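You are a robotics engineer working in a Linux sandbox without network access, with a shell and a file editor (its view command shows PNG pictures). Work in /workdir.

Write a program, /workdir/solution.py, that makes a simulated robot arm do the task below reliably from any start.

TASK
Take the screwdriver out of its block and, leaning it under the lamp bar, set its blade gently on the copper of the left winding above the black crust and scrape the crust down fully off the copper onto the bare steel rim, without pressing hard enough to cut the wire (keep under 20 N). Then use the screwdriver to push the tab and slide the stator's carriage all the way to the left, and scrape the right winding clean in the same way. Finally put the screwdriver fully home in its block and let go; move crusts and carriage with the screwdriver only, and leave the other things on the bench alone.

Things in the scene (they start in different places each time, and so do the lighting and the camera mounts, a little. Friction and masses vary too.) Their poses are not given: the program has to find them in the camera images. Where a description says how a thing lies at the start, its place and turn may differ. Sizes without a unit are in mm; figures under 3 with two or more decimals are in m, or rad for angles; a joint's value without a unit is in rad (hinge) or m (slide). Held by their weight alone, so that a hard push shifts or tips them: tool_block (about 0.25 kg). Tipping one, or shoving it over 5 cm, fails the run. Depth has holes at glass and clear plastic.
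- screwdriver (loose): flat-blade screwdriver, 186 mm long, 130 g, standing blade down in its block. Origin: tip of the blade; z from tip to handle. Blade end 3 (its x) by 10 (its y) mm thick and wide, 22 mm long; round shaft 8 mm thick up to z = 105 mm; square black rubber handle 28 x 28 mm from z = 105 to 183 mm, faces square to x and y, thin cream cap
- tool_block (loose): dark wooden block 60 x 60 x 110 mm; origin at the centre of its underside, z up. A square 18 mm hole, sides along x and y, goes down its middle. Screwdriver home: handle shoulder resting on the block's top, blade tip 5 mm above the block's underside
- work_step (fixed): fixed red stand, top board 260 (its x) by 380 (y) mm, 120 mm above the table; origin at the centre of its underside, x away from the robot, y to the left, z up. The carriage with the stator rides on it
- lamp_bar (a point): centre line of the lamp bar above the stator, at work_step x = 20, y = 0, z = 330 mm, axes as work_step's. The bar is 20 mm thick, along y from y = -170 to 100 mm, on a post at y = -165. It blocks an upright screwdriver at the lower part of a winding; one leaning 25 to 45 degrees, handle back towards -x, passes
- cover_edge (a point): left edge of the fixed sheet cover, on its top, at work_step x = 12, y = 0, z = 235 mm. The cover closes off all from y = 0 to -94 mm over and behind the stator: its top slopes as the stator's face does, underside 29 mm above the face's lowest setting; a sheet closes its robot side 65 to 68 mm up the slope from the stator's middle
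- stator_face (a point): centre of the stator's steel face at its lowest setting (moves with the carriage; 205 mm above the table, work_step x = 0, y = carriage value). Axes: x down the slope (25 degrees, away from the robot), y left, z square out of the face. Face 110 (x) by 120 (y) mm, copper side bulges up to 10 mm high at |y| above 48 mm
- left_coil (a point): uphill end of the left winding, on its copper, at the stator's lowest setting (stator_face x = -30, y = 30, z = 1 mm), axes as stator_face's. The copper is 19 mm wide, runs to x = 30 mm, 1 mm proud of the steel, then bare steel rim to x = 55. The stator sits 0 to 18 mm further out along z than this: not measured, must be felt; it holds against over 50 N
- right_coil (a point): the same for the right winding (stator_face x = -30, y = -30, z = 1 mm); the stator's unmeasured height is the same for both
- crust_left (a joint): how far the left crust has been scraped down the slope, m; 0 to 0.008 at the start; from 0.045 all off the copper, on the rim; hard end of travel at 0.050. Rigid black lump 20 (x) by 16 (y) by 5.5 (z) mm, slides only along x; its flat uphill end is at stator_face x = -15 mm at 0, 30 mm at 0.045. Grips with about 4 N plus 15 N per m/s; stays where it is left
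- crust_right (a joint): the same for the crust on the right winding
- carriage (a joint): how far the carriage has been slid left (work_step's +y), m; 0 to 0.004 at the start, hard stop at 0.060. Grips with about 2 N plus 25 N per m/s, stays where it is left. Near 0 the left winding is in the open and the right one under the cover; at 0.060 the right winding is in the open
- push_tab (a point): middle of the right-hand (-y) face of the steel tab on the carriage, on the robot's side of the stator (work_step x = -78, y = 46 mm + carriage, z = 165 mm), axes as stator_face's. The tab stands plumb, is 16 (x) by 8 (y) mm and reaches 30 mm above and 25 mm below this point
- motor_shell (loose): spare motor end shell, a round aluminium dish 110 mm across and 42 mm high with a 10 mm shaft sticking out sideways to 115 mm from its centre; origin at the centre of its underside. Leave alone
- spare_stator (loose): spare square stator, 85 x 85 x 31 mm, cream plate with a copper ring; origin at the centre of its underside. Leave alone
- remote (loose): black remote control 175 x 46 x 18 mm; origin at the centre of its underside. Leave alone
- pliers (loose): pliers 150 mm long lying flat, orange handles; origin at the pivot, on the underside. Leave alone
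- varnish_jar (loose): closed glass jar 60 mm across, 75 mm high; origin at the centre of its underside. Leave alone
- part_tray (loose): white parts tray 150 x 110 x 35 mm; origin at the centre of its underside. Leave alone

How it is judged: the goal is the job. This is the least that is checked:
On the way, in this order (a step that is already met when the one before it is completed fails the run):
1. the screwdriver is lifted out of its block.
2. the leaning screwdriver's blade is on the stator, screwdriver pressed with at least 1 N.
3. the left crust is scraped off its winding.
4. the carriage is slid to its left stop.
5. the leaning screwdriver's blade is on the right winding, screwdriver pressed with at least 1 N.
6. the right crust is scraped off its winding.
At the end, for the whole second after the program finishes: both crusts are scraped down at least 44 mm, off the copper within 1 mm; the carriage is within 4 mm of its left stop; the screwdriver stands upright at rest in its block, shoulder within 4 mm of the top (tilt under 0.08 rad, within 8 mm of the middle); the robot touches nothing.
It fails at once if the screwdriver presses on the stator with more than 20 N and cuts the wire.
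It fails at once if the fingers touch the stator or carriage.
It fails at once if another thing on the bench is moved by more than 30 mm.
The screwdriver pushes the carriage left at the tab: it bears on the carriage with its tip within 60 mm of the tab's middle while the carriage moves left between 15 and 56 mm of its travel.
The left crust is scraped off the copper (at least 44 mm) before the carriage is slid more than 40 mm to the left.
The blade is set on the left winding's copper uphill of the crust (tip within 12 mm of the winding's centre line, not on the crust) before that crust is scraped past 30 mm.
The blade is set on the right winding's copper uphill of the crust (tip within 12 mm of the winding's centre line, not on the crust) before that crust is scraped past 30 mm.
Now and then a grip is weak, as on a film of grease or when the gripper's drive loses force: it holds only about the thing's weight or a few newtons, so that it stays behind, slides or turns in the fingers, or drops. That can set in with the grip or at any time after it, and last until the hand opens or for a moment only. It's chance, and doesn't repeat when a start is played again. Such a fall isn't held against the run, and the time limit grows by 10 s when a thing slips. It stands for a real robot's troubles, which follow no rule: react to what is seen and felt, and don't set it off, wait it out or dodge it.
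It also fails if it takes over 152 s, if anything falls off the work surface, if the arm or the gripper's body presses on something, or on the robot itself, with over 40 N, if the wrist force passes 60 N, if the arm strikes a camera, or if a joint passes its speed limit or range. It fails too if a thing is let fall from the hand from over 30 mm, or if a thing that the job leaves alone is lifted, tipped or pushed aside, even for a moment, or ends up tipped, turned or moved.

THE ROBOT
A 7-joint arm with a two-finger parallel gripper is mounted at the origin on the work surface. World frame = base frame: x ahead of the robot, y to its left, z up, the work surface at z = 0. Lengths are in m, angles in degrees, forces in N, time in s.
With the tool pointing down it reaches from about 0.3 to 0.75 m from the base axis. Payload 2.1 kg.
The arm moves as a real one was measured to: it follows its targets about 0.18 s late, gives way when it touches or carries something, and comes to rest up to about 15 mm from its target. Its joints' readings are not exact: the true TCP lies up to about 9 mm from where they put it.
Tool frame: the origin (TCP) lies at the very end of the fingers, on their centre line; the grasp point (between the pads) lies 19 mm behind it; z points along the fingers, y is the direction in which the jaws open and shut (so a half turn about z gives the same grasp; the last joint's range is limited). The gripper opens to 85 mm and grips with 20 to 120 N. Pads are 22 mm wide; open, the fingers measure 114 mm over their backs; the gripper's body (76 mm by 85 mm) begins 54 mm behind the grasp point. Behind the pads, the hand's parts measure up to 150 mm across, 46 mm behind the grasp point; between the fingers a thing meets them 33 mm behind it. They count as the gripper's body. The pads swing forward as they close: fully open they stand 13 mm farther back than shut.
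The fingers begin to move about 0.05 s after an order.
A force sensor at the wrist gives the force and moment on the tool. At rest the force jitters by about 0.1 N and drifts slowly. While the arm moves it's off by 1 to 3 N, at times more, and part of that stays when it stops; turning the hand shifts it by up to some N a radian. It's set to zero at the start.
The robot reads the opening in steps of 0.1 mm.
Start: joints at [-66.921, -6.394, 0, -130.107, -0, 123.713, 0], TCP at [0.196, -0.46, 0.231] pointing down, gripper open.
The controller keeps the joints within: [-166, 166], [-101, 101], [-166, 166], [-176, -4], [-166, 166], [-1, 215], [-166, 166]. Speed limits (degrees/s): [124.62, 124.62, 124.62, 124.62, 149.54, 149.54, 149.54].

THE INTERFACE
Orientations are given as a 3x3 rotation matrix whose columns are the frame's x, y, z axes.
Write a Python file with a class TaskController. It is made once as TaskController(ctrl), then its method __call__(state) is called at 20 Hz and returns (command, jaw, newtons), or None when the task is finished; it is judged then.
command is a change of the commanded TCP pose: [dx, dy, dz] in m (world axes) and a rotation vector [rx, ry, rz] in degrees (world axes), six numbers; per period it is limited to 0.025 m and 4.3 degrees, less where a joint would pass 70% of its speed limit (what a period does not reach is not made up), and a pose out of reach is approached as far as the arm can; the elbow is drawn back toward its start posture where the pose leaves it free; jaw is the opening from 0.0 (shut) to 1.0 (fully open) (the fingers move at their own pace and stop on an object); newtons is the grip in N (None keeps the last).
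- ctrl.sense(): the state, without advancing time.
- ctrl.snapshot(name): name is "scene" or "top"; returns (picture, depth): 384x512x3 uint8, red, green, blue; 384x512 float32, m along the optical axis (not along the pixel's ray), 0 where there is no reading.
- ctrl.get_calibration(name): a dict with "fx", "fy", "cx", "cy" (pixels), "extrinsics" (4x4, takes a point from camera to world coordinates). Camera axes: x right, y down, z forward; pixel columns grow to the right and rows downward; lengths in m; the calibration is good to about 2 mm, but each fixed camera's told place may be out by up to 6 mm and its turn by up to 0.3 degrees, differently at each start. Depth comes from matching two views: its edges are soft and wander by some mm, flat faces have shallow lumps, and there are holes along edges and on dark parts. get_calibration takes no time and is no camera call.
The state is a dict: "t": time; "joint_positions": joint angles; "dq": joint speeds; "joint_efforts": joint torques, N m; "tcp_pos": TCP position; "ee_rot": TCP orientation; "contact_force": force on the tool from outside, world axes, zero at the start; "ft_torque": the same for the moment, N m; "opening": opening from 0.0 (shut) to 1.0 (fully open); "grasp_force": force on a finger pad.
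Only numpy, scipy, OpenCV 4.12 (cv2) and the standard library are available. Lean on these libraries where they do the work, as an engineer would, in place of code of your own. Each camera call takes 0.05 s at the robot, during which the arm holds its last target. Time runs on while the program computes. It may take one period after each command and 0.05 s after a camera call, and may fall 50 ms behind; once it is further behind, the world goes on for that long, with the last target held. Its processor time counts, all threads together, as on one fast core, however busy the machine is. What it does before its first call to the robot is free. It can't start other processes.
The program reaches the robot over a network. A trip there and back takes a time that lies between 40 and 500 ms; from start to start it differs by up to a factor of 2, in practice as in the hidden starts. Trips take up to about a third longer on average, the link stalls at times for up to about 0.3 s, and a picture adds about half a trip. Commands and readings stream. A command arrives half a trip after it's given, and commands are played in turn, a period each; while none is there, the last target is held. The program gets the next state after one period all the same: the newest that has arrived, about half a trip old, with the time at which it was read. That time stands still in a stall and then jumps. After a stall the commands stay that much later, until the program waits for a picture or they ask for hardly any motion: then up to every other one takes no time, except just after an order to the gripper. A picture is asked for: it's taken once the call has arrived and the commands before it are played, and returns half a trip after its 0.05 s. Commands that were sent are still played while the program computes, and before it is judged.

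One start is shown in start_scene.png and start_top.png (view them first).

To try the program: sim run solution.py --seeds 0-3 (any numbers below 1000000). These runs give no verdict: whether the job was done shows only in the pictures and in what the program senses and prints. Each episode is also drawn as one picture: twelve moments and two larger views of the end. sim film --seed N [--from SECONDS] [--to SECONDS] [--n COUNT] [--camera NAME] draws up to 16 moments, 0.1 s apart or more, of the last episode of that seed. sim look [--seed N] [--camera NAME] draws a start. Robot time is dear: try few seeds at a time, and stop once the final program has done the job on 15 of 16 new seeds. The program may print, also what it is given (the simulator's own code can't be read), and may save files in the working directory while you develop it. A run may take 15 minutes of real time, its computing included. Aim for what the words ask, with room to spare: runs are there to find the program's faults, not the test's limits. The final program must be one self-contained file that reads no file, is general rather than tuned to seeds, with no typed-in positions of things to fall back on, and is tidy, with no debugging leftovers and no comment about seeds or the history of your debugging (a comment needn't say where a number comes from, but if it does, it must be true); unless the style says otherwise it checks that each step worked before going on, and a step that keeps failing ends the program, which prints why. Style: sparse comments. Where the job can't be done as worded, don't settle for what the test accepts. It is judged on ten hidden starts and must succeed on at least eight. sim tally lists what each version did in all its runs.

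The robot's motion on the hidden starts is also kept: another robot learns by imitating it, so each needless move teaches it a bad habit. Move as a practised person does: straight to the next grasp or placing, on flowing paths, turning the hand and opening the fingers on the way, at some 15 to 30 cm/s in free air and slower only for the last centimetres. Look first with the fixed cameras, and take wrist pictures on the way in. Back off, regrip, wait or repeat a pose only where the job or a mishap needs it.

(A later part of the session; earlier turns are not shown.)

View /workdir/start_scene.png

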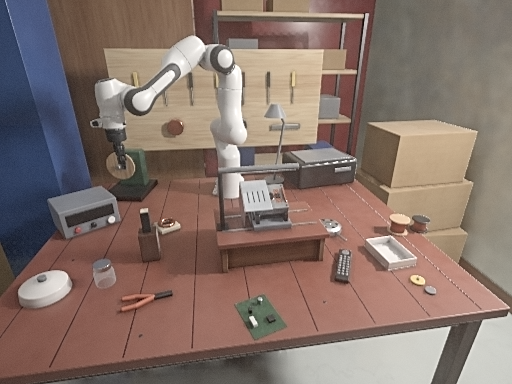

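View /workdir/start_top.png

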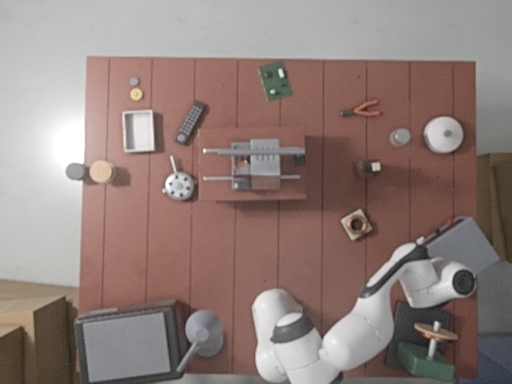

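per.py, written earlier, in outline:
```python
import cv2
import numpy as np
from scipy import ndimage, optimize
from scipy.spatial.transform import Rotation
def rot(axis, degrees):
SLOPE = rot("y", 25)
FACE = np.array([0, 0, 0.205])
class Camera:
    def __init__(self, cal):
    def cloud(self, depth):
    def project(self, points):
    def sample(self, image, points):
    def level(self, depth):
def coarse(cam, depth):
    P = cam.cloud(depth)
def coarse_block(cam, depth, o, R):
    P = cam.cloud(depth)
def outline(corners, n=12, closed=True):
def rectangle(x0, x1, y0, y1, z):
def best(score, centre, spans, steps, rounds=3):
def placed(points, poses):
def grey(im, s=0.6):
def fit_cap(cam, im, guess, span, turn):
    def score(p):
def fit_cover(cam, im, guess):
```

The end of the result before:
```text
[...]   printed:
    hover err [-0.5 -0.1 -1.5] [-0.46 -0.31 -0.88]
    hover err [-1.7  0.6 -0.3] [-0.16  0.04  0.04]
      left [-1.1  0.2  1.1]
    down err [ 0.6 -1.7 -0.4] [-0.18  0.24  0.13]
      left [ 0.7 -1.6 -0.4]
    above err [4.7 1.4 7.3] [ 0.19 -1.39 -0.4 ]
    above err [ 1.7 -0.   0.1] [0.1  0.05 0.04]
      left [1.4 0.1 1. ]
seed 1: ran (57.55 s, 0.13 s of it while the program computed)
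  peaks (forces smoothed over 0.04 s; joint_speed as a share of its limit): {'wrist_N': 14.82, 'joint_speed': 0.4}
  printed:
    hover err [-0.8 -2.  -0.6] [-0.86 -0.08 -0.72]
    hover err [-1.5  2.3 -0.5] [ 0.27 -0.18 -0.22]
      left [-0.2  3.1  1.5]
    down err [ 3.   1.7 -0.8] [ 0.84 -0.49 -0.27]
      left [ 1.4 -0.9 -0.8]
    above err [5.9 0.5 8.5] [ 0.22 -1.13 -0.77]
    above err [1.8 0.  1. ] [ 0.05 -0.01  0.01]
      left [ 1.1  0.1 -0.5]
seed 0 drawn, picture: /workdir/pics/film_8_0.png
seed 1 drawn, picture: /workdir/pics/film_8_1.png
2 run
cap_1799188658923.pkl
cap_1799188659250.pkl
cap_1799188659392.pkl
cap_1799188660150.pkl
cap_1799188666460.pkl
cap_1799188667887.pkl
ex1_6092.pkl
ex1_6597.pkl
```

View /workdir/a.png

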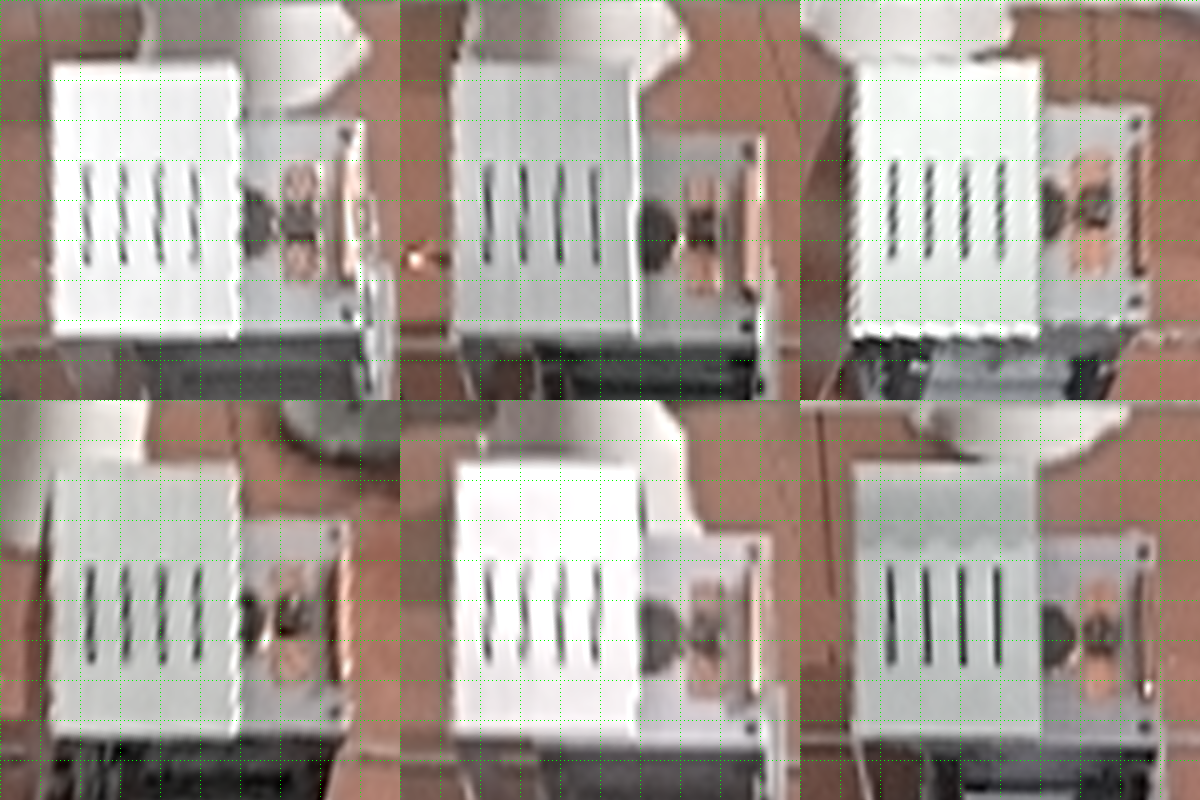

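```bash
cd /workdir; cat > e1.py <<'E'
from per import *
import pickle,glob
np.set_printoptions(precision=1,suppress=True,linewidth=200)
for j,f in enumerate(sorted(glob.glob('data/ex1_*'))):
    d=pickle.load(open(f,'rb'));S=d['info']['stand'];W=rot('z',S[2]);o=S*[1,1,0];M=W@SLOPE
    C={}
    for n,im,dep,st,tag in d['pics'][:2]:C[n]=Camera(d['info']['cal'][n]);C[n].level(dep)
    T=[]
    for n,im,dep,st,tag in d['pics'][2:]:
        p,R=st['tcp_pos'],st['ee_rot']
        u,v=C[n].project(p+R[:,2]*(.0 if tag in('hover','down','close') else .08)).round().astype(int)
        t=cv2.resize(im[v-40:v+40,u-32:u+32,::-1],None,fx=6,fy=6,interpolation=cv2.INTER_CUBIC)
        for k in(0,.145):
            q=(C[n].project(p+R[:,2]*k)-[u-32,v-40]+.5)*6;cv2.circle(t,tuple(q.astype(int)),3,(0,255,0),-1)
        cv2.putText(t,tag,(5,20),0,.7,(0,255,255),2);T.append(t)
    cv2.imwrite('e%d.png'%j,np.vstack([np.hstack(T[i:i+4]) for i in(0,4,8)]))
    for i,(st,p,R,tag) in enumerate(d['log']):
        if i%(6 if j==0 else 8)==0 and (j==0 and tag!='hover' or tag in('touch','scrape')):
            tip=lambda p,R:((p+R[:,2]*.145-o)@W-FACE)@SLOPE*1000
            print(tag,round(st['t'],2),tip(p,R),tip(st['tcp_pos'],st['ee_rot']),st['contact_force']@M,st['ft_torque']@M*100,round(st['opening']*85,1),round(st['grasp_force']))
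E
python3 e1.py
```

View /workdir/e0.png

View /workdir/e1.png

```text
down 8.07 [ -51.9 -297.6 -186.7] [ -50.2 -295.8 -184.6] [0.3 0.4 0.2] [ 0.3 -3.5  0.4] 85.0 0
down 9.83 [ -45.5 -297.6 -200.3] [ -50.2 -295.8 -184.6] [0.1 0.1 0.2] [ 0.7 -2.2  0.4] 85.0 0
down 10.13 [ -35.4 -297.6 -222.1] [ -50.1 -295.8 -184.9] [0.4 0.2 0.2] [ 0.6 -4.9  0.4] 85.0 0
down 10.45 [ -29.  -297.6 -235.8] [ -47.6 -295.2 -193.5] [-0.2  0.6 -0.2] [ 0.9 -1.6  1.5] 85.0 0
down 10.72 [ -28.8 -297.6 -236.1] [ -39.8 -294.4 -211.9] [ 0.5 -0.3  0.7] [ 1.4 -2.   1. ] 85.0 0
down 11.05 [ -28.8 -297.6 -236.1] [ -30.6 -293.9 -231.7] [0.8 0.4 0.1] [ 1.4 -2.  -0.2] 85.0 0
down 11.34 [ -28.8 -297.6 -236.1] [ -29.1 -294.1 -233.8] [ 0.   0.1 -0.1] [ 0.2 -2.7  0.6] 85.0 0
down 11.62 [ -28.6 -298.3 -236.2] [ -29.  -294.1 -233.7] [-0.2  0.   0.1] [ 1.1 -2.2  0.3] 85.0 0
down 11.95 [ -28.2 -299.7 -236.3] [ -29.  -294.2 -233.7] [ 0.2  0.  -0.1] [ 1.2 -2.8 -0.1] 85.0 0
down 12.22 [ -28.2 -299.7 -236.3] [ -29.1 -294.2 -233.8] [-0.1  0.1 -0. ] [ 0.5 -2.8 -0.1] 85.0 0
down 12.55 [ -28.2 -299.7 -236.3] [ -29.1 -294.3 -233.8] [-0.   0.1  0.2] [ 0.1 -1.6  0.5] 85.0 0
down 12.85 [ -28.2 -299.7 -236.3] [ -29.1 -294.4 -233.8] [-0.   0.1  0.1] [-0.  -2.9  0.9] 85.0 0
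close 13.82 [ -28.2 -299.7 -236.3] [ -29.1 -294.4 -233.8] [0.2 0.1 0.1] [ 1.6 -2.8  0.3] 85.0 0
close 14.11 [ -28.2 -299.7 -236.3] [ -29.1 -294.4 -233.8] [0.  0.1 0.1] [ 1.  -3.3  0.6] 82.7 0
close 14.43 [ -28.2 -299.7 -236.3] [ -29.1 -294.4 -233.8] [0.1 0.1 0. ] [ 0.6 -1.8  0.8] 37.3 0
close 14.69 [ -28.2 -299.7 -236.3] [ -29.  -294.7 -233.5] [-0.9  0.3  1.4] [6.7 7.  3.6] 26.9 79
close 15.03 [ -28.2 -299.7 -236.3] [ -29.  -294.6 -233.5] [ 0.4 -0.2 -0.2] [-3.9 -8.9 -0.5] 27.2 51
lift 16.02 [ -33.2 -299.7 -225.6] [ -29.  -294.7 -233.5] [ 0.4 -0.1 -0.2] [-3.9 -9.7  0.2] 27.2 51
lift 16.33 [ -48.8 -299.7 -192.1] [ -29.  -294.7 -233.5] [ 0.4 -0.1 -0.2] [-3.6 -9.7 -1.5] 27.2 51
lift 16.64 [ -68.8 -299.7 -149.4] [ -28.9 -294.8 -233. ] [ 0.7  0.2 -1.7] [1.8 0.7 1.8] 27.2 51
lift 16.94 [ -86.5 -299.7 -111.3] [ -37.8 -295.7 -209.7] [ 1.6 -0.6 -2.1] [ 1.7 -3.7  1.8] 27.2 51
lift 17.23 [ -95.6 -299.7  -91.8] [ -57.2 -296.3 -166.5] [ 1.5 -0.2 -1.7] [ 0.9 -2.  -0.8] 27.2 51
lift 17.51 [ -95.9 -299.7  -91.3] [ -76.1 -296.4 -127.5] [ 1.1  0.7 -2.2] [ 3.  -0.8  1.5] 27.2 51
lift 17.84 [ -95.9 -299.7  -91.3] [ -89.1 -296.6  -99.5] [ 0.5  0.4 -0.5] [3.1 0.5 1.5] 27.2 51
lift 18.12 [ -95.9 -299.7  -91.3] [ -90.6 -296.5  -97.1] [ 0.9  0.2 -1.2] [ 2.9 -0.3  1.6] 27.2 51
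go 19.09 [ -98.6 -299.7  -85.4] [ -90.7 -296.4  -97.2] [ 0.8 -0.1 -1.2] [ 2.6 -1.   1. ] 27.2 51
go 19.39 [-116.2 -299.7  -47.7] [ -90.7 -296.4  -97.2] [ 0.7  0.2 -1.1] [ 2.5 -1.3  1.8] 27.2 51
go 19.68 [-139.8 -299.7    3. ] [ -91.7 -296.3  -95.6] [ 1.   0.3 -2.3] [ 2.1 -0.   1.1] 27.2 51
go 19.92 [-157.4 -299.7   40.8] [-100.1 -296.4  -76.7] [ 0.9 -0.8 -1.8] [ 1.7 -4.1  1.6] 27.2 51
go 20.24 [-159.2 -296.1   46.6] [-124.4 -296.1  -25.6] [ 0.  -0.5 -1.8] [ 2.9 -0.1  0.9] 27.2 51
go 20.59 [-152.2 -270.2   46.1] [-151.6 -295.    26.6] [ 1.6  0.1 -0.9] [3.3 0.8 1.1] 27.2 51
go 20.82 [-140.2 -225.6   46. ] [-160.1 -294.5   42.2] [-0.1 -0.3 -0.7] [2.5 3.  1.8] 27.2 51
go 21.15 [-125.7 -170.    47. ] [-156.3 -286.8   43.8] [ 0.8  0.1 -0.6] [-1.7  2.7  0.1] 27.2 51
go 21.48 [-110.9 -110.8   49.4] [-139.2 -249.6   47.4] [ 0.5 -0.8 -1.2] [-1.  12.7 -0.4] 27.2 51
go 21.76 [-97.8 -55.   52.8] [-126.8 -199.8   50.2] [ 0.3  0.9 -0.1] [-0.2 31.8 -0.7] 27.2 51
go 22.09 [-87.8  -9.   56.4] [-110.  -132.9   50.9] [ 0.7 -0.9 -0.1] [-1.5 57.6 -1.5] 27.2 51
go 22.36 [-81.7  21.2  59.2] [-97.7 -79.4  51.2] [ 0.3  1.3 -2.1] [ 1.8 75.9  1. ] 27.2 51
go 22.68 [-79.6  30.   59.9] [-88.8 -31.7  49.9] [ 0.5 -0.5 -1.3] [  2.3 100.8   0.7] 27.2 51
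go 22.98 [-64.2  30.6  54.4] [-80.1   1.7  52.4] [-0.4 -0.  -2.7] [  4.6 106.1   2.9] 27.2 51
go 23.28 [-39.8  31.4  45.6] [-76.5  30.2  52. ] [ 0.4  0.1 -1.2] [  5.5 117.3   8. ] 27.2 51
go 23.58 [-24.4  32.   40.1] [-74.2  31.9  51.5] [ 1.1  0.5 -0.5] [  3.2 118.2   2.5] 27.2 51
above 23.88 [-24.  32.  40.] [-59.5  28.5  45.9] [ 0.7  0.  -0.9] [  3.9 121.4   2.2] 27.2 51
above 24.06 [-24.  32.  40.] [-44.9  28.2  39.1] [ 0.7  0.4 -1.9] [  6.  119.    2.3] 27.2 51
above 24.49 [-24.  32.  40.] [-26.2  28.7  28.1] [ 0.9 -0.1 -1. ] [  5.4 119.    3.2] 27.2 51
above 24.73 [-23.2  32.9  43.6] [-26.7  29.4  29.2] [ 0.3 -0.1 -1.1] [  5.  119.3   3.7] 27.2 51
above 25.08 [-21.6  34.8  51.3] [-27.1  29.3  30.7] [ 0.8  0.1 -1.2] [  5.  120.    1.9] 27.2 51
above 25.39 [-21.6  34.8  51.3] [-27.1  29.3  30.6] [ 0.8  0.  -1. ] [  5.8 119.3   2.4] 27.2 51
above 25.68 [-21.6  34.8  51.3] [-26.   30.4  35.1] [ 0.4  0.1 -1. ] [  5.9 121.6   3. ] 27.2 51
above 25.96 [-21.6  34.8  51.3] [-25.3  31.5  39.1] [ 0.6 -0.1 -0.8] [  4.9 123.8   2. ] 27.2 51
above 26.27 [-20.7  35.2  51.7] [-25.5  31.4  39.8] [ 0.8 -0.1 -0.9] [  6.1 122.9   2.2] 27.2 51
above 26.59 [-20.2  35.4  51.9] [-25.4  31.4  39.8] [ 0.7 -0.2 -1. ] [  5.2 124.2   2.5] 27.2 51
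above 26.88 [-20.2  35.4  51.9] [-25.4  31.5  39.7] [ 0.7 -0.1 -1. ] [  4.8 123.9   2.4] 27.2 51
above 27.17 [-20.2  35.4  51.9] [-25.   31.5  39. ] [ 0.7 -0.1 -1. ] [  4.6 123.7   1.9] 27.2 51
above 27.44 [-20.2  35.4  51.9] [-24.7  31.6  38.6] [ 0.7  0.2 -1. ] [  3.9 121.6   2.6] 27.2 51
above 29.4 [-20.2  35.4  51.9] [-24.7  31.9  38.7] [ 0.9  0.  -0.9] [  5.  123.5   2.8] 27.2 51
touch 29.62 [-20.2  35.4  51. ] [-24.7  31.9  38.7] [ 0.9  0.2 -1.1] [  4.1 122.8   2.6] 27.2 51
touch 29.99 [-20.2  35.4  49.2] [-24.7  31.8  38.8] [ 0.8  0.2 -1. ] [  4.6 122.5   2.1] 27.2 51
touch 30.15 [-20.2  35.4  47.4] [-24.7  31.8  38.8] [ 0.6 -0.1 -0.9] [  3.1 123.9   2.5] 27.2 51
touch 30.57 [-20.2  35.4  45.6] [-24.3  32.1  37.8] [ 0.8 -0.2 -0.9] [  4.2 121.3   2.9] 27.2 51
touch 30.87 [-20.2  35.4  43.8] [-24.1  32.2  37.4] [ 0.7  0.1 -0.7] [  5.8 122.6   2.5] 27.2 51
touch 31.2 [-20.2  35.4  42. ] [-23.5  32.5  36.7] [ 0.8  0.1 -0.7] [  3.4 123.1   3.1] 27.2 51
touch 31.49 [-20.2  35.4  40.2] [-23.   32.7  36.2] [ 0.6 -0.  -0.7] [  3.8 122.7   1.6] 27.2 51
touch 31.73 [-20.2  35.4  38.4] [-22.7  32.9  35.7] [ 0.7  0.3 -0.6] [  3.8 122.7   2.6] 27.2 51
touch 32.09 [-20.2  35.4  36.6] [-22.1  33.1  34.8] [ 0.9  0.2 -1. ] [  5.1 121.8   2.4] 27.2 51
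touch 32.39 [-20.2  35.4  34.8] [-21.9  33.1  33. ] [ 0.6  0.2 -0.7] [  5.4 122.5   3.1] 27.2 51
touch 32.61 [-20.2  35.4  33. ] [-21.8  33.1  31.7] [ 0.8 -0.2 -0.7] [  4.2 123.    1.2] 27.2 51
touch 32.98 [-20.2  35.4  31.2] [-21.5  33.2  29.4] [ 0.6  0.1 -0.7] [  4.2 122.    2.1] 27.2 51
touch 33.27 [-20.2  35.4  29.4] [-21.3  33.2  27.6] [ 1.2  0.4 -0.5] [  5.5 122.9   3. ] 27.2 51
touch 33.6 [-20.2  35.4  27.6] [-21.1  33.2  25.6] [ 1.2  0.  -0.8] [  4.1 122.3   1.5] 27.2 51
touch 33.89 [-20.2  35.4  25.8] [-20.9  33.3  23.8] [ 0.8 -0.2 -0.4] [  4.4 121.6   2.2] 27.2 51
touch 34.19 [-20.2  35.4  24. ] [-20.7  33.3  21.9] [ 0.9 -0.1 -1. ] [  4.4 121.4   2.4] 27.2 51
touch 34.39 [-20.2  35.4  22.2] [-20.6  33.3  20.7] [ 0.7 -0.2 -0.9] [  3.8 121.    2.4] 27.2 51
touch 34.8 [-20.2  35.4  20.4] [-20.4  33.3  18.2] [ 0.7  0.3 -0.9] [  4.2 121.6   2.4] 27.2 51
touch 35.1 [-20.2  35.4  18.6] [-20.2  33.4  16.3] [ 1.1  0.  -0.6] [  4.5 121.6   3.7] 27.2 51
touch 35.4 [-20.2  35.4  16.8] [-19.8  33.5  15.4] [ 0.8 -0.1 -0.6] [  3.2 110.6   2.7] 27.2 51
touch 35.65 [-20.2  35.4  15. ] [-19.4  33.6  15.3] [ 0.7 -0.1 -0.2] [  3.7 100.7   0.8] 27.2 51
touch 36.0 [-20.2  35.4  13.2] [-18.8  33.9  15.2] [ 0.4 -0.1  0.5] [ 2.5 87.5 -0.4] 27.2 51
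touch 36.3 [-20.2  35.4  11.4] [-18.3  34.2  15.1] [ 0.6 -0.   0.7] [ 1.5 76.1  0.5] 27.2 51
touch 36.56 [-20.2  35.4   9.6] [-17.9  34.4  15. ] [ 0.6 -0.1  1. ] [ 1.5 66.3 -1.5] 27.2 51
touch 36.9 [-20.2  35.4   7.8] [-17.4  34.7  14.8] [ 0.4 -0.1  1.5] [ 0.  51.2 -1.7] 27.2 51
touch 37.18 [-20.2  35.4   6. ] [-16.9  35.   14.7] [ 0.3 -0.1  1.8] [-1.7 40.2 -3.5] 27.2 51
touch 37.45 [-20.2  35.4   5.1] [-16.5  35.3  14.6] [ 0.3 -0.2  1.9] [-0.6 34.7 -2.7] 27.2 51
touch 37.73 [-20.2  35.4   5.1] [-16.1  35.6  14.4] [ 0.1 -0.2  2.5] [-1.7 20.6 -5.6] 27.2 51
touch 38.07 [-20.2  35.4   5.1] [-15.6  35.9  14.2] [-0.1 -0.   2.7] [-2.1  9.1 -4.6] 27.2 51
touch 38.34 [-20.2  35.4   5.1] [-15.5  36.   14.2] [ 0.1 -0.3  2.9] [-1.8 11.8 -4.9] 27.2 51
touch 38.69 [-20.2  35.4   5.1] [-15.5  36.   14.2] [ 0.2 -0.2  2.7] [-1.  10.3 -4.3] 27.2 51
scrape 40.32 [-19.   35.4   5.1] [-15.5  35.9  14.2] [ 0.1 -0.3  2.7] [-0.5 11.2 -1.4] 27.2 51
scrape 40.58 [-16.6  35.4   5.1] [-15.5  35.9  14.2] [ 0.1 -0.1  2.7] [ 0.4 11.9 -1. ] 27.2 51
scrape 40.92 [-14.2  35.4   5.1] [-15.4  36.   14.2] [-0.  -0.   2.5] [ 0.6 16.6 -1.2] 27.2 51
scrape 41.22 [-11.8  35.4   5.1] [-15.3  36.   14.3] [ 0.1 -0.1  2.5] [ 0.5 18.2  0.1] 27.2 51
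scrape 41.52 [-9.4 35.4  5.1] [-15.1  36.   14.3] [ 0.  -0.1  2.4] [ 1.4 22.2  2. ] 27.2 51
scrape 41.83 [-7.  35.4  5.1] [-13.5  36.3  14.3] [-0.8 -0.3  2.7] [-1.1 18.1 -2.2] 27.2 51
scrape 42.12 [-4.6 35.4  5.1] [-13.3  36.3  14.3] [-2.3 -0.   3.1] [ 0.9 44.7 -1.3] 27.2 51
scrape 42.39 [-2.2 35.4  5.1] [-13.   36.5  14.4] [-3.7  0.1  3.4] [ 3.5 63.8  2.9] 27.2 51
scrape 42.72 [ 0.2 35.4  5.1] [-11.5  37.2  13.6] [-3.7  0.1  3.5] [ 3.6 63.   4.3] 27.2 51
scrape 43.02 [ 2.6 35.4  5.1] [-9.7 38.2 12.7] [-3.8  0.1  3.6] [ 2.1 58.8  5.1] 27.2 51
scrape 43.31 [ 5.  35.4  5.1] [-8.1 38.7 11.8] [-3.7 -0.2  3.9] [ 2.8 55.3  6.8] 27.2 51
scrape 43.62 [ 7.4 35.4  5.1] [-6.3 39.3 10.9] [-3.9  0.3  3.7] [ 3.2 53.2  7.3] 27.2 51
scrape 43.88 [ 9.8 35.4  5.1] [-4.9 39.6 10.1] [-3.6  0.   3.9] [ 4.2 52.1  6.3] 27.2 51
scrape 44.22 [12.2 35.4  5.1] [-2.8 39.6 10. ] [-3.8  0.3  3.7] [ 4.4 58.9  6.7] 26.9 78
scrape 44.47 [14.6 35.4  5.1] [-1.  39.6 10. ] [-4.1  0.4  3.6] [ 4.5 58.6  8.2] 26.9 78
scrape 44.83 [17.  35.4  5.1] [ 1.8 39.6 10. ] [-4.3  0.5  3.4] [ 4.2 57.2  9.6] 26.9 78
scrape 45.12 [19.4 35.4  5.1] [ 4.2 39.6 10. ] [-4.2  0.1  3.7] [ 5.6 57.4 11.2] 26.9 78
scrape 45.35 [21.8 35.4  5.1] [ 6.  39.6 10.1] [-4.1  0.2  3.8] [ 6.  57.4 11.1] 26.9 78
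scrape 45.63 [24.2 35.4  5.1] [ 8.2 39.6 10. ] [-4.1  0.6  3.8] [ 8.4 57.6 13.2] 26.9 78
scrape 46.02 [26.6 35.4  5.1] [11.3 39.6 10.1] [-4.   0.3  3.6] [ 7.9 58.  13.7] 26.9 78
scrape 46.33 [29.  35.4  5.1] [13.7 39.6 10.1] [-4.   0.6  3.3] [ 8.5 57.4 15.3] 26.9 78
scrape 46.6 [31.4 35.4  5.1] [15.8 39.6 10.1] [-4.   0.2  4. ] [ 8.  57.2 16.5] 26.9 78
scrape 46.88 [33.8 35.4  5.1] [18.1 39.5 10.1] [-4.1  1.   3.7] [ 8.9 57.9 17.8] 26.9 78
scrape 47.22 [36.2 35.4  5.1] [20.7 39.5 10.1] [-3.8  0.9  3.4] [10.2 58.5 19.2] 26.9 78
scrape 47.43 [38.6 35.4  5.1] [22.4 39.5 10.1] [-4.   0.6  3.8] [10.9 58.9 19.7] 26.9 78
scrape 47.81 [41.  35.4  5.1] [25.4 39.5 10.2] [-3.9  0.4  3.9] [10.7 59.  19.5] 26.9 78
scrape 48.08 [43.4 35.4  5.1] [27.6 39.5 10.2] [-4.   0.6  3.5] [12.5 58.7 21. ] 26.9 78
scrape 48.37 [45.8 35.4  5.1] [29.8 39.5 10.2] [-4.1  0.7  3.7] [12.2 58.9 22.1] 26.9 78
scrape 48.69 [48.2 35.4  5.1] [32.4 39.5 10.2] [-4.   0.5  4. ] [12.3 58.4 24.4] 26.9 78
scrape 49.02 [50.6 35.4  5.1] [35.  39.5 10.2] [-3.9  0.6  4. ] [12.8 58.7 23.5] 26.9 78
scrape 49.32 [53.  35.4  5.1] [38.2 38.9  9.3] [-4.1  1.   4.1] [11.3 57.3 20. ] 26.9 78
scrape 49.59 [55.4 35.4  5.1] [39.7 38.9  9.3] [-4.2  1.   3.6] [11.1 64.1 20. ] 26.9 78
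scrape 49.92 [57.8 35.4  5.1] [40.  38.9  9.4] [-7.2  0.9  3.6] [ 14.7 121.3  25.6] 26.9 79
scrape 50.23 [59.8 35.4  5.1] [40.2 38.8  9.5] [-9.8  0.9  3.9] [ 18.1 163.8  31.3] 26.9 79
scrape 50.46 [59.8 35.4  5.1] [40.3 38.8  9.6] [-11.8   1.    4.1] [ 17.5 192.7  28. ] 26.9 79
scrape 50.73 [59.8 35.4  5.1] [40.5 38.9  9.7] [-13.9   0.9   4.4] [ 15.7 228.1  25.9] 26.9 79
scrape 51.08 [59.8 35.4  5.1] [40.5 38.9  9.7] [-14.    0.9   4.2] [ 17.4 235.3  28.6] 26.9 80
scrape 51.39 [59.8 35.4  5.1] [40.5 38.8  9.8] [-14.2   1.1   4.3] [ 18.8 238.4  32.2] 26.9 80
back 51.67 [59.5 35.4  5.4] [40.5 38.8  9.8] [-14.2   1.2   4.2] [ 21.2 239.4  33.2] 26.9 80
back 53.28 [48.5 35.4 16.4] [40.5 38.8  9.7] [-14.2   1.1   4.2] [ 23.  241.9  37.9] 26.9 80
back 53.59 [31.1 35.4 33.8] [40.5 38.8  9.9] [-13.9   1.1   3.5] [ 22.4 254.1  36.8] 26.9 79
back 53.9 [20.1 35.4 44.8] [39.9 37.2 10.2] [-0.6  0.5 -1. ] [  8.8 151.4  12.9] 26.9 78
back 54.2 [19.8 35.4 45.1] [38.3 32.  19.8] [ 1.  -0.4 -1.2] [  4.5 123.4   2.6] 26.9 79
back 54.48 [19.8 35.4 45.1] [28.6 32.8 33.3] [ 0.5 -0.1 -1. ] [  6.5 122.8   3.3] 26.9 79
back 54.81 [19.8 35.4 45.1] [25.4 32.4 35.9] [ 0.8 -0.  -0.8] [  6.8 125.8   2.9] 26.9 79
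touch 30.6 [-19.6  30.   52.3] [-25.2  32.4  40. ] [ 0.7  0.1 -1.3] [  0.8 126.2  -0.6] 26.8 78
touch 31.04 [-19.6  30.   49.9] [-25.2  32.3  40. ] [ 0.5 -0.  -1.4] [  1.5 127.6   0.7] 26.8 78
touch 31.45 [-19.6  30.   47.5] [-24.3  32.2  39.4] [ 0.2 -0.1 -1.3] [  1.4 127.8  -0.1] 26.8 78
touch 31.88 [-19.6  30.   45.1] [-23.6  32.1  38.8] [ 0.2  0.1 -1.3] [  0.6 127.7  -0.2] 26.8 78
touch 32.22 [-19.6  30.   42.7] [-22.9  31.9  38.1] [ 0.1 -0.1 -1.4] [  1.  127.2   0.3] 26.8 78
touch 32.67 [-19.6  30.   40.3] [-21.9  31.8  37.3] [ 0.3 -0.1 -1.3] [  1.  127.2   0. ] 26.8 78
touch 33.08 [-19.6  30.   37.9] [-21.2  31.6  36.2] [ 0.1 -0.1 -1.3] [  0.8 126.3   0.3] 26.8 78
touch 33.45 [-19.6  30.   35.5] [-20.9  31.5  33.9] [ 0.6 -0.1 -1. ] [  0.4 128.2   0.8] 26.8 78
touch 33.84 [-19.6  30.   33.1] [-20.6  31.4  31.5] [ 0.4  0.2 -1.2] [  0.6 127.1   1.4] 26.8 78
touch 34.27 [-19.6  30.   30.7] [-20.3  31.4  28.8] [ 0.1 -0.1 -1.1] [  1.  127.3  -0.5] 26.8 78
touch 34.67 [-19.6  30.   28.3] [-20.   31.3  26.4] [ 0.1 -0.1 -1.3] [  1.2 127.1  -0.1] 26.8 78
touch 35.08 [-19.6  30.   25.9] [-19.7  31.2  23.9] [ 0.4 -0.2 -1.3] [  0.9 126.9  -0.6] 26.8 78
touch 35.42 [-19.6  30.   23.5] [-19.5  31.1  21.7] [ 0.6  0.1 -0.9] [  1.1 127.3  -0.2] 26.8 78
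touch 35.84 [-19.6  30.   21.1] [-19.2  31.1  19.2] [ 0.5  0.2 -1.2] [  1.3 126.7   0.3] 26.8 78
touch 36.27 [-19.6  30.   18.7] [-18.6  30.8  18.5] [ 0.   0.1 -0.7] [  2.1 108.9  -0.2] 26.8 78
touch 36.66 [-19.6  30.   16.3] [-17.9  30.6  18.4] [-0.  -0.2 -0.2] [ 1.7 95.1  0.9] 26.8 79
touch 37.03 [-19.6  30.   13.9] [-17.3  30.4  18.2] [-0.1 -0.2  0.3] [ 3.1 80.5  2.1] 26.8 79
touch 37.47 [-19.6  30.   11.5] [-16.6  30.   18.1] [-0.2 -0.   0.9] [ 2.4 66.   2.3] 26.8 79
touch 37.87 [-19.6  30.    9.1] [-16.   29.8  17.9] [-0.3 -0.1  1.2] [ 2.1 50.   3.5] 26.8 79
touch 38.25 [-19.6  30.    7.6] [-15.4  29.5  17.8] [-0.8  0.   2.1] [ 3.5 43.7  7.2] 26.8 79
touch 38.66 [-19.6  30.    7.6] [-15.1  29.4  17.7] [-3.2  0.4  2.9] [ 8.5 56.3 14.2] 26.8 79
touch 39.08 [-19.6  30.    7.6] [-15.   29.4  17.7] [-3.7  0.3  3.3] [ 8.  54.7 14.8] 26.8 79
touch 39.41 [-19.6  30.    7.6] [-15.   29.4  17.7] [-3.6  0.4  3.3] [ 8.6 55.5 14.2] 26.8 79
scrape 41.38 [-17.6  30.    7.6] [-15.   29.4  17.7] [-3.7  0.4  3.2] [ 7.3 56.1 13.4] 26.8 79
scrape 41.77 [-14.4  30.    7.6] [-15.   29.4  17.7] [-3.6  0.2  3.1] [ 8.4 56.4 14.6] 26.8 79
scrape 42.17 [-11.2  30.    7.6] [-15.   29.5  17.7] [-4.1  0.2  3.2] [ 7.3 67.9  9.8] 26.8 79
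scrape 42.61 [-8.  30.   7.6] [-14.9  29.6  17.8] [-4.5  0.1  3. ] [ 2.7 78.1  4.1] 26.8 79
scrape 43.01 [-4.8 30.   7.6] [-14.7  29.6  17.8] [-4.5 -0.1  2.7] [ 0.5 83.1 -2.2] 26.8 79
scrape 43.4 [-1.6 30.   7.6] [-13.1  29.6  17.8] [-4.9 -0.2  2.9] [ 0.9 73.8 -1.3] 26.8 79
scrape 43.75 [ 1.6 30.   7.6] [-11.   29.7  17.7] [-4.7 -0.2  3.4] [ 0.9 63.8 -0.8] 26.8 79
scrape 44.2 [ 4.8 30.   7.6] [-8.4 29.7 17.7] [-4.6 -0.1  3.9] [ 0.6 51.7  1.3] 26.8 79
scrape 44.51 [ 8.  30.   7.6] [-6.7 29.7 17.6] [-4.6  0.2  4.2] [ 1.2 40.2  2.5] 26.8 79
scrape 44.99 [11.2 30.   7.6] [-3.9 29.7 17.6] [-5.  -0.3  3.9] [ 1.1 32.2  2. ] 26.8 79
scrape 45.4 [14.4 30.   7.6] [-0.8 29.6 17.6] [-4.9 -0.1  4.4] [ 3.  31.   3.9] 26.8 79
scrape 45.8 [17.6 30.   7.6] [ 2.4 29.6 17.6] [-4.8 -0.   4.1] [ 3.8 29.4  4.9] 26.8 79
scrape 46.2 [20.8 30.   7.6] [ 5.5 29.5 17.6] [-4.7  0.1  4. ] [ 3.5 29.3  6.4] 26.8 79
scrape 46.57 [24.  30.   7.6] [ 8.3 29.5 17.6] [-4.8  0.1  4.1] [ 5.7 28.8  7.8] 26.8 79
scrape 47.0 [27.2 30.   7.6] [11.7 29.4 17.7] [-4.8  0.4  4.6] [ 5.1 29.3  9.4] 26.8 79
scrape 47.41 [30.4 30.   7.6] [14.9 29.4 17.7] [-4.8 -0.   4.6] [ 6.1 28.4 11.8] 26.8 79
scrape 47.77 [33.6 30.   7.6] [17.7 29.3 17.7] [-4.7  0.7  4.6] [ 8.1 27.5 13.3] 26.8 79
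scrape 48.2 [36.8 30.   7.6] [21.  29.2 17.7] [-4.3  0.3  4.5] [ 8.1 28.7 13.7] 26.8 79
scrape 48.54 [40.  30.   7.6] [23.6 29.2 17.7] [-4.9  0.4  4.6] [ 9.3 28.6 16.6] 26.8 79
scrape 48.96 [43.2 30.   7.6] [26.9 29.1 17.5] [-2.9  0.2  3.7] [ 8.   9.1 12.1] 26.8 79
scrape 49.36 [46.4 30.   7.6] [30.3 28.9 17.1] [-4.7  0.5  4.2] [ 8.4 31.1 18.2] 26.8 80
scrape 49.79 [49.6 30.   7.6] [31.4 28.8 17.3] [-7.8  0.5  4.6] [11.9 79.7 23. ] 26.8 80
scrape 50.17 [52.  30.   7.6] [31.8 28.7 17.4] [-10.4   0.6   4.9] [ 14.8 121.1  26.8] 26.8 80
scrape 50.58 [52.  30.   7.6] [32.2 28.7 17.6] [-13.1   0.8   5.2] [ 17.7 166.   27.1] 26.8 80
scrape 50.97 [52.  30.   7.6] [32.4 28.7 17.7] [-14.3   0.8   5.4] [ 15.4 185.6  27.1] 26.8 80
scrape 51.39 [52.  30.   7.6] [32.4 28.7 17.6] [-14.3   0.8   5.4] [ 15.5 186.6  25.7] 26.8 80
```

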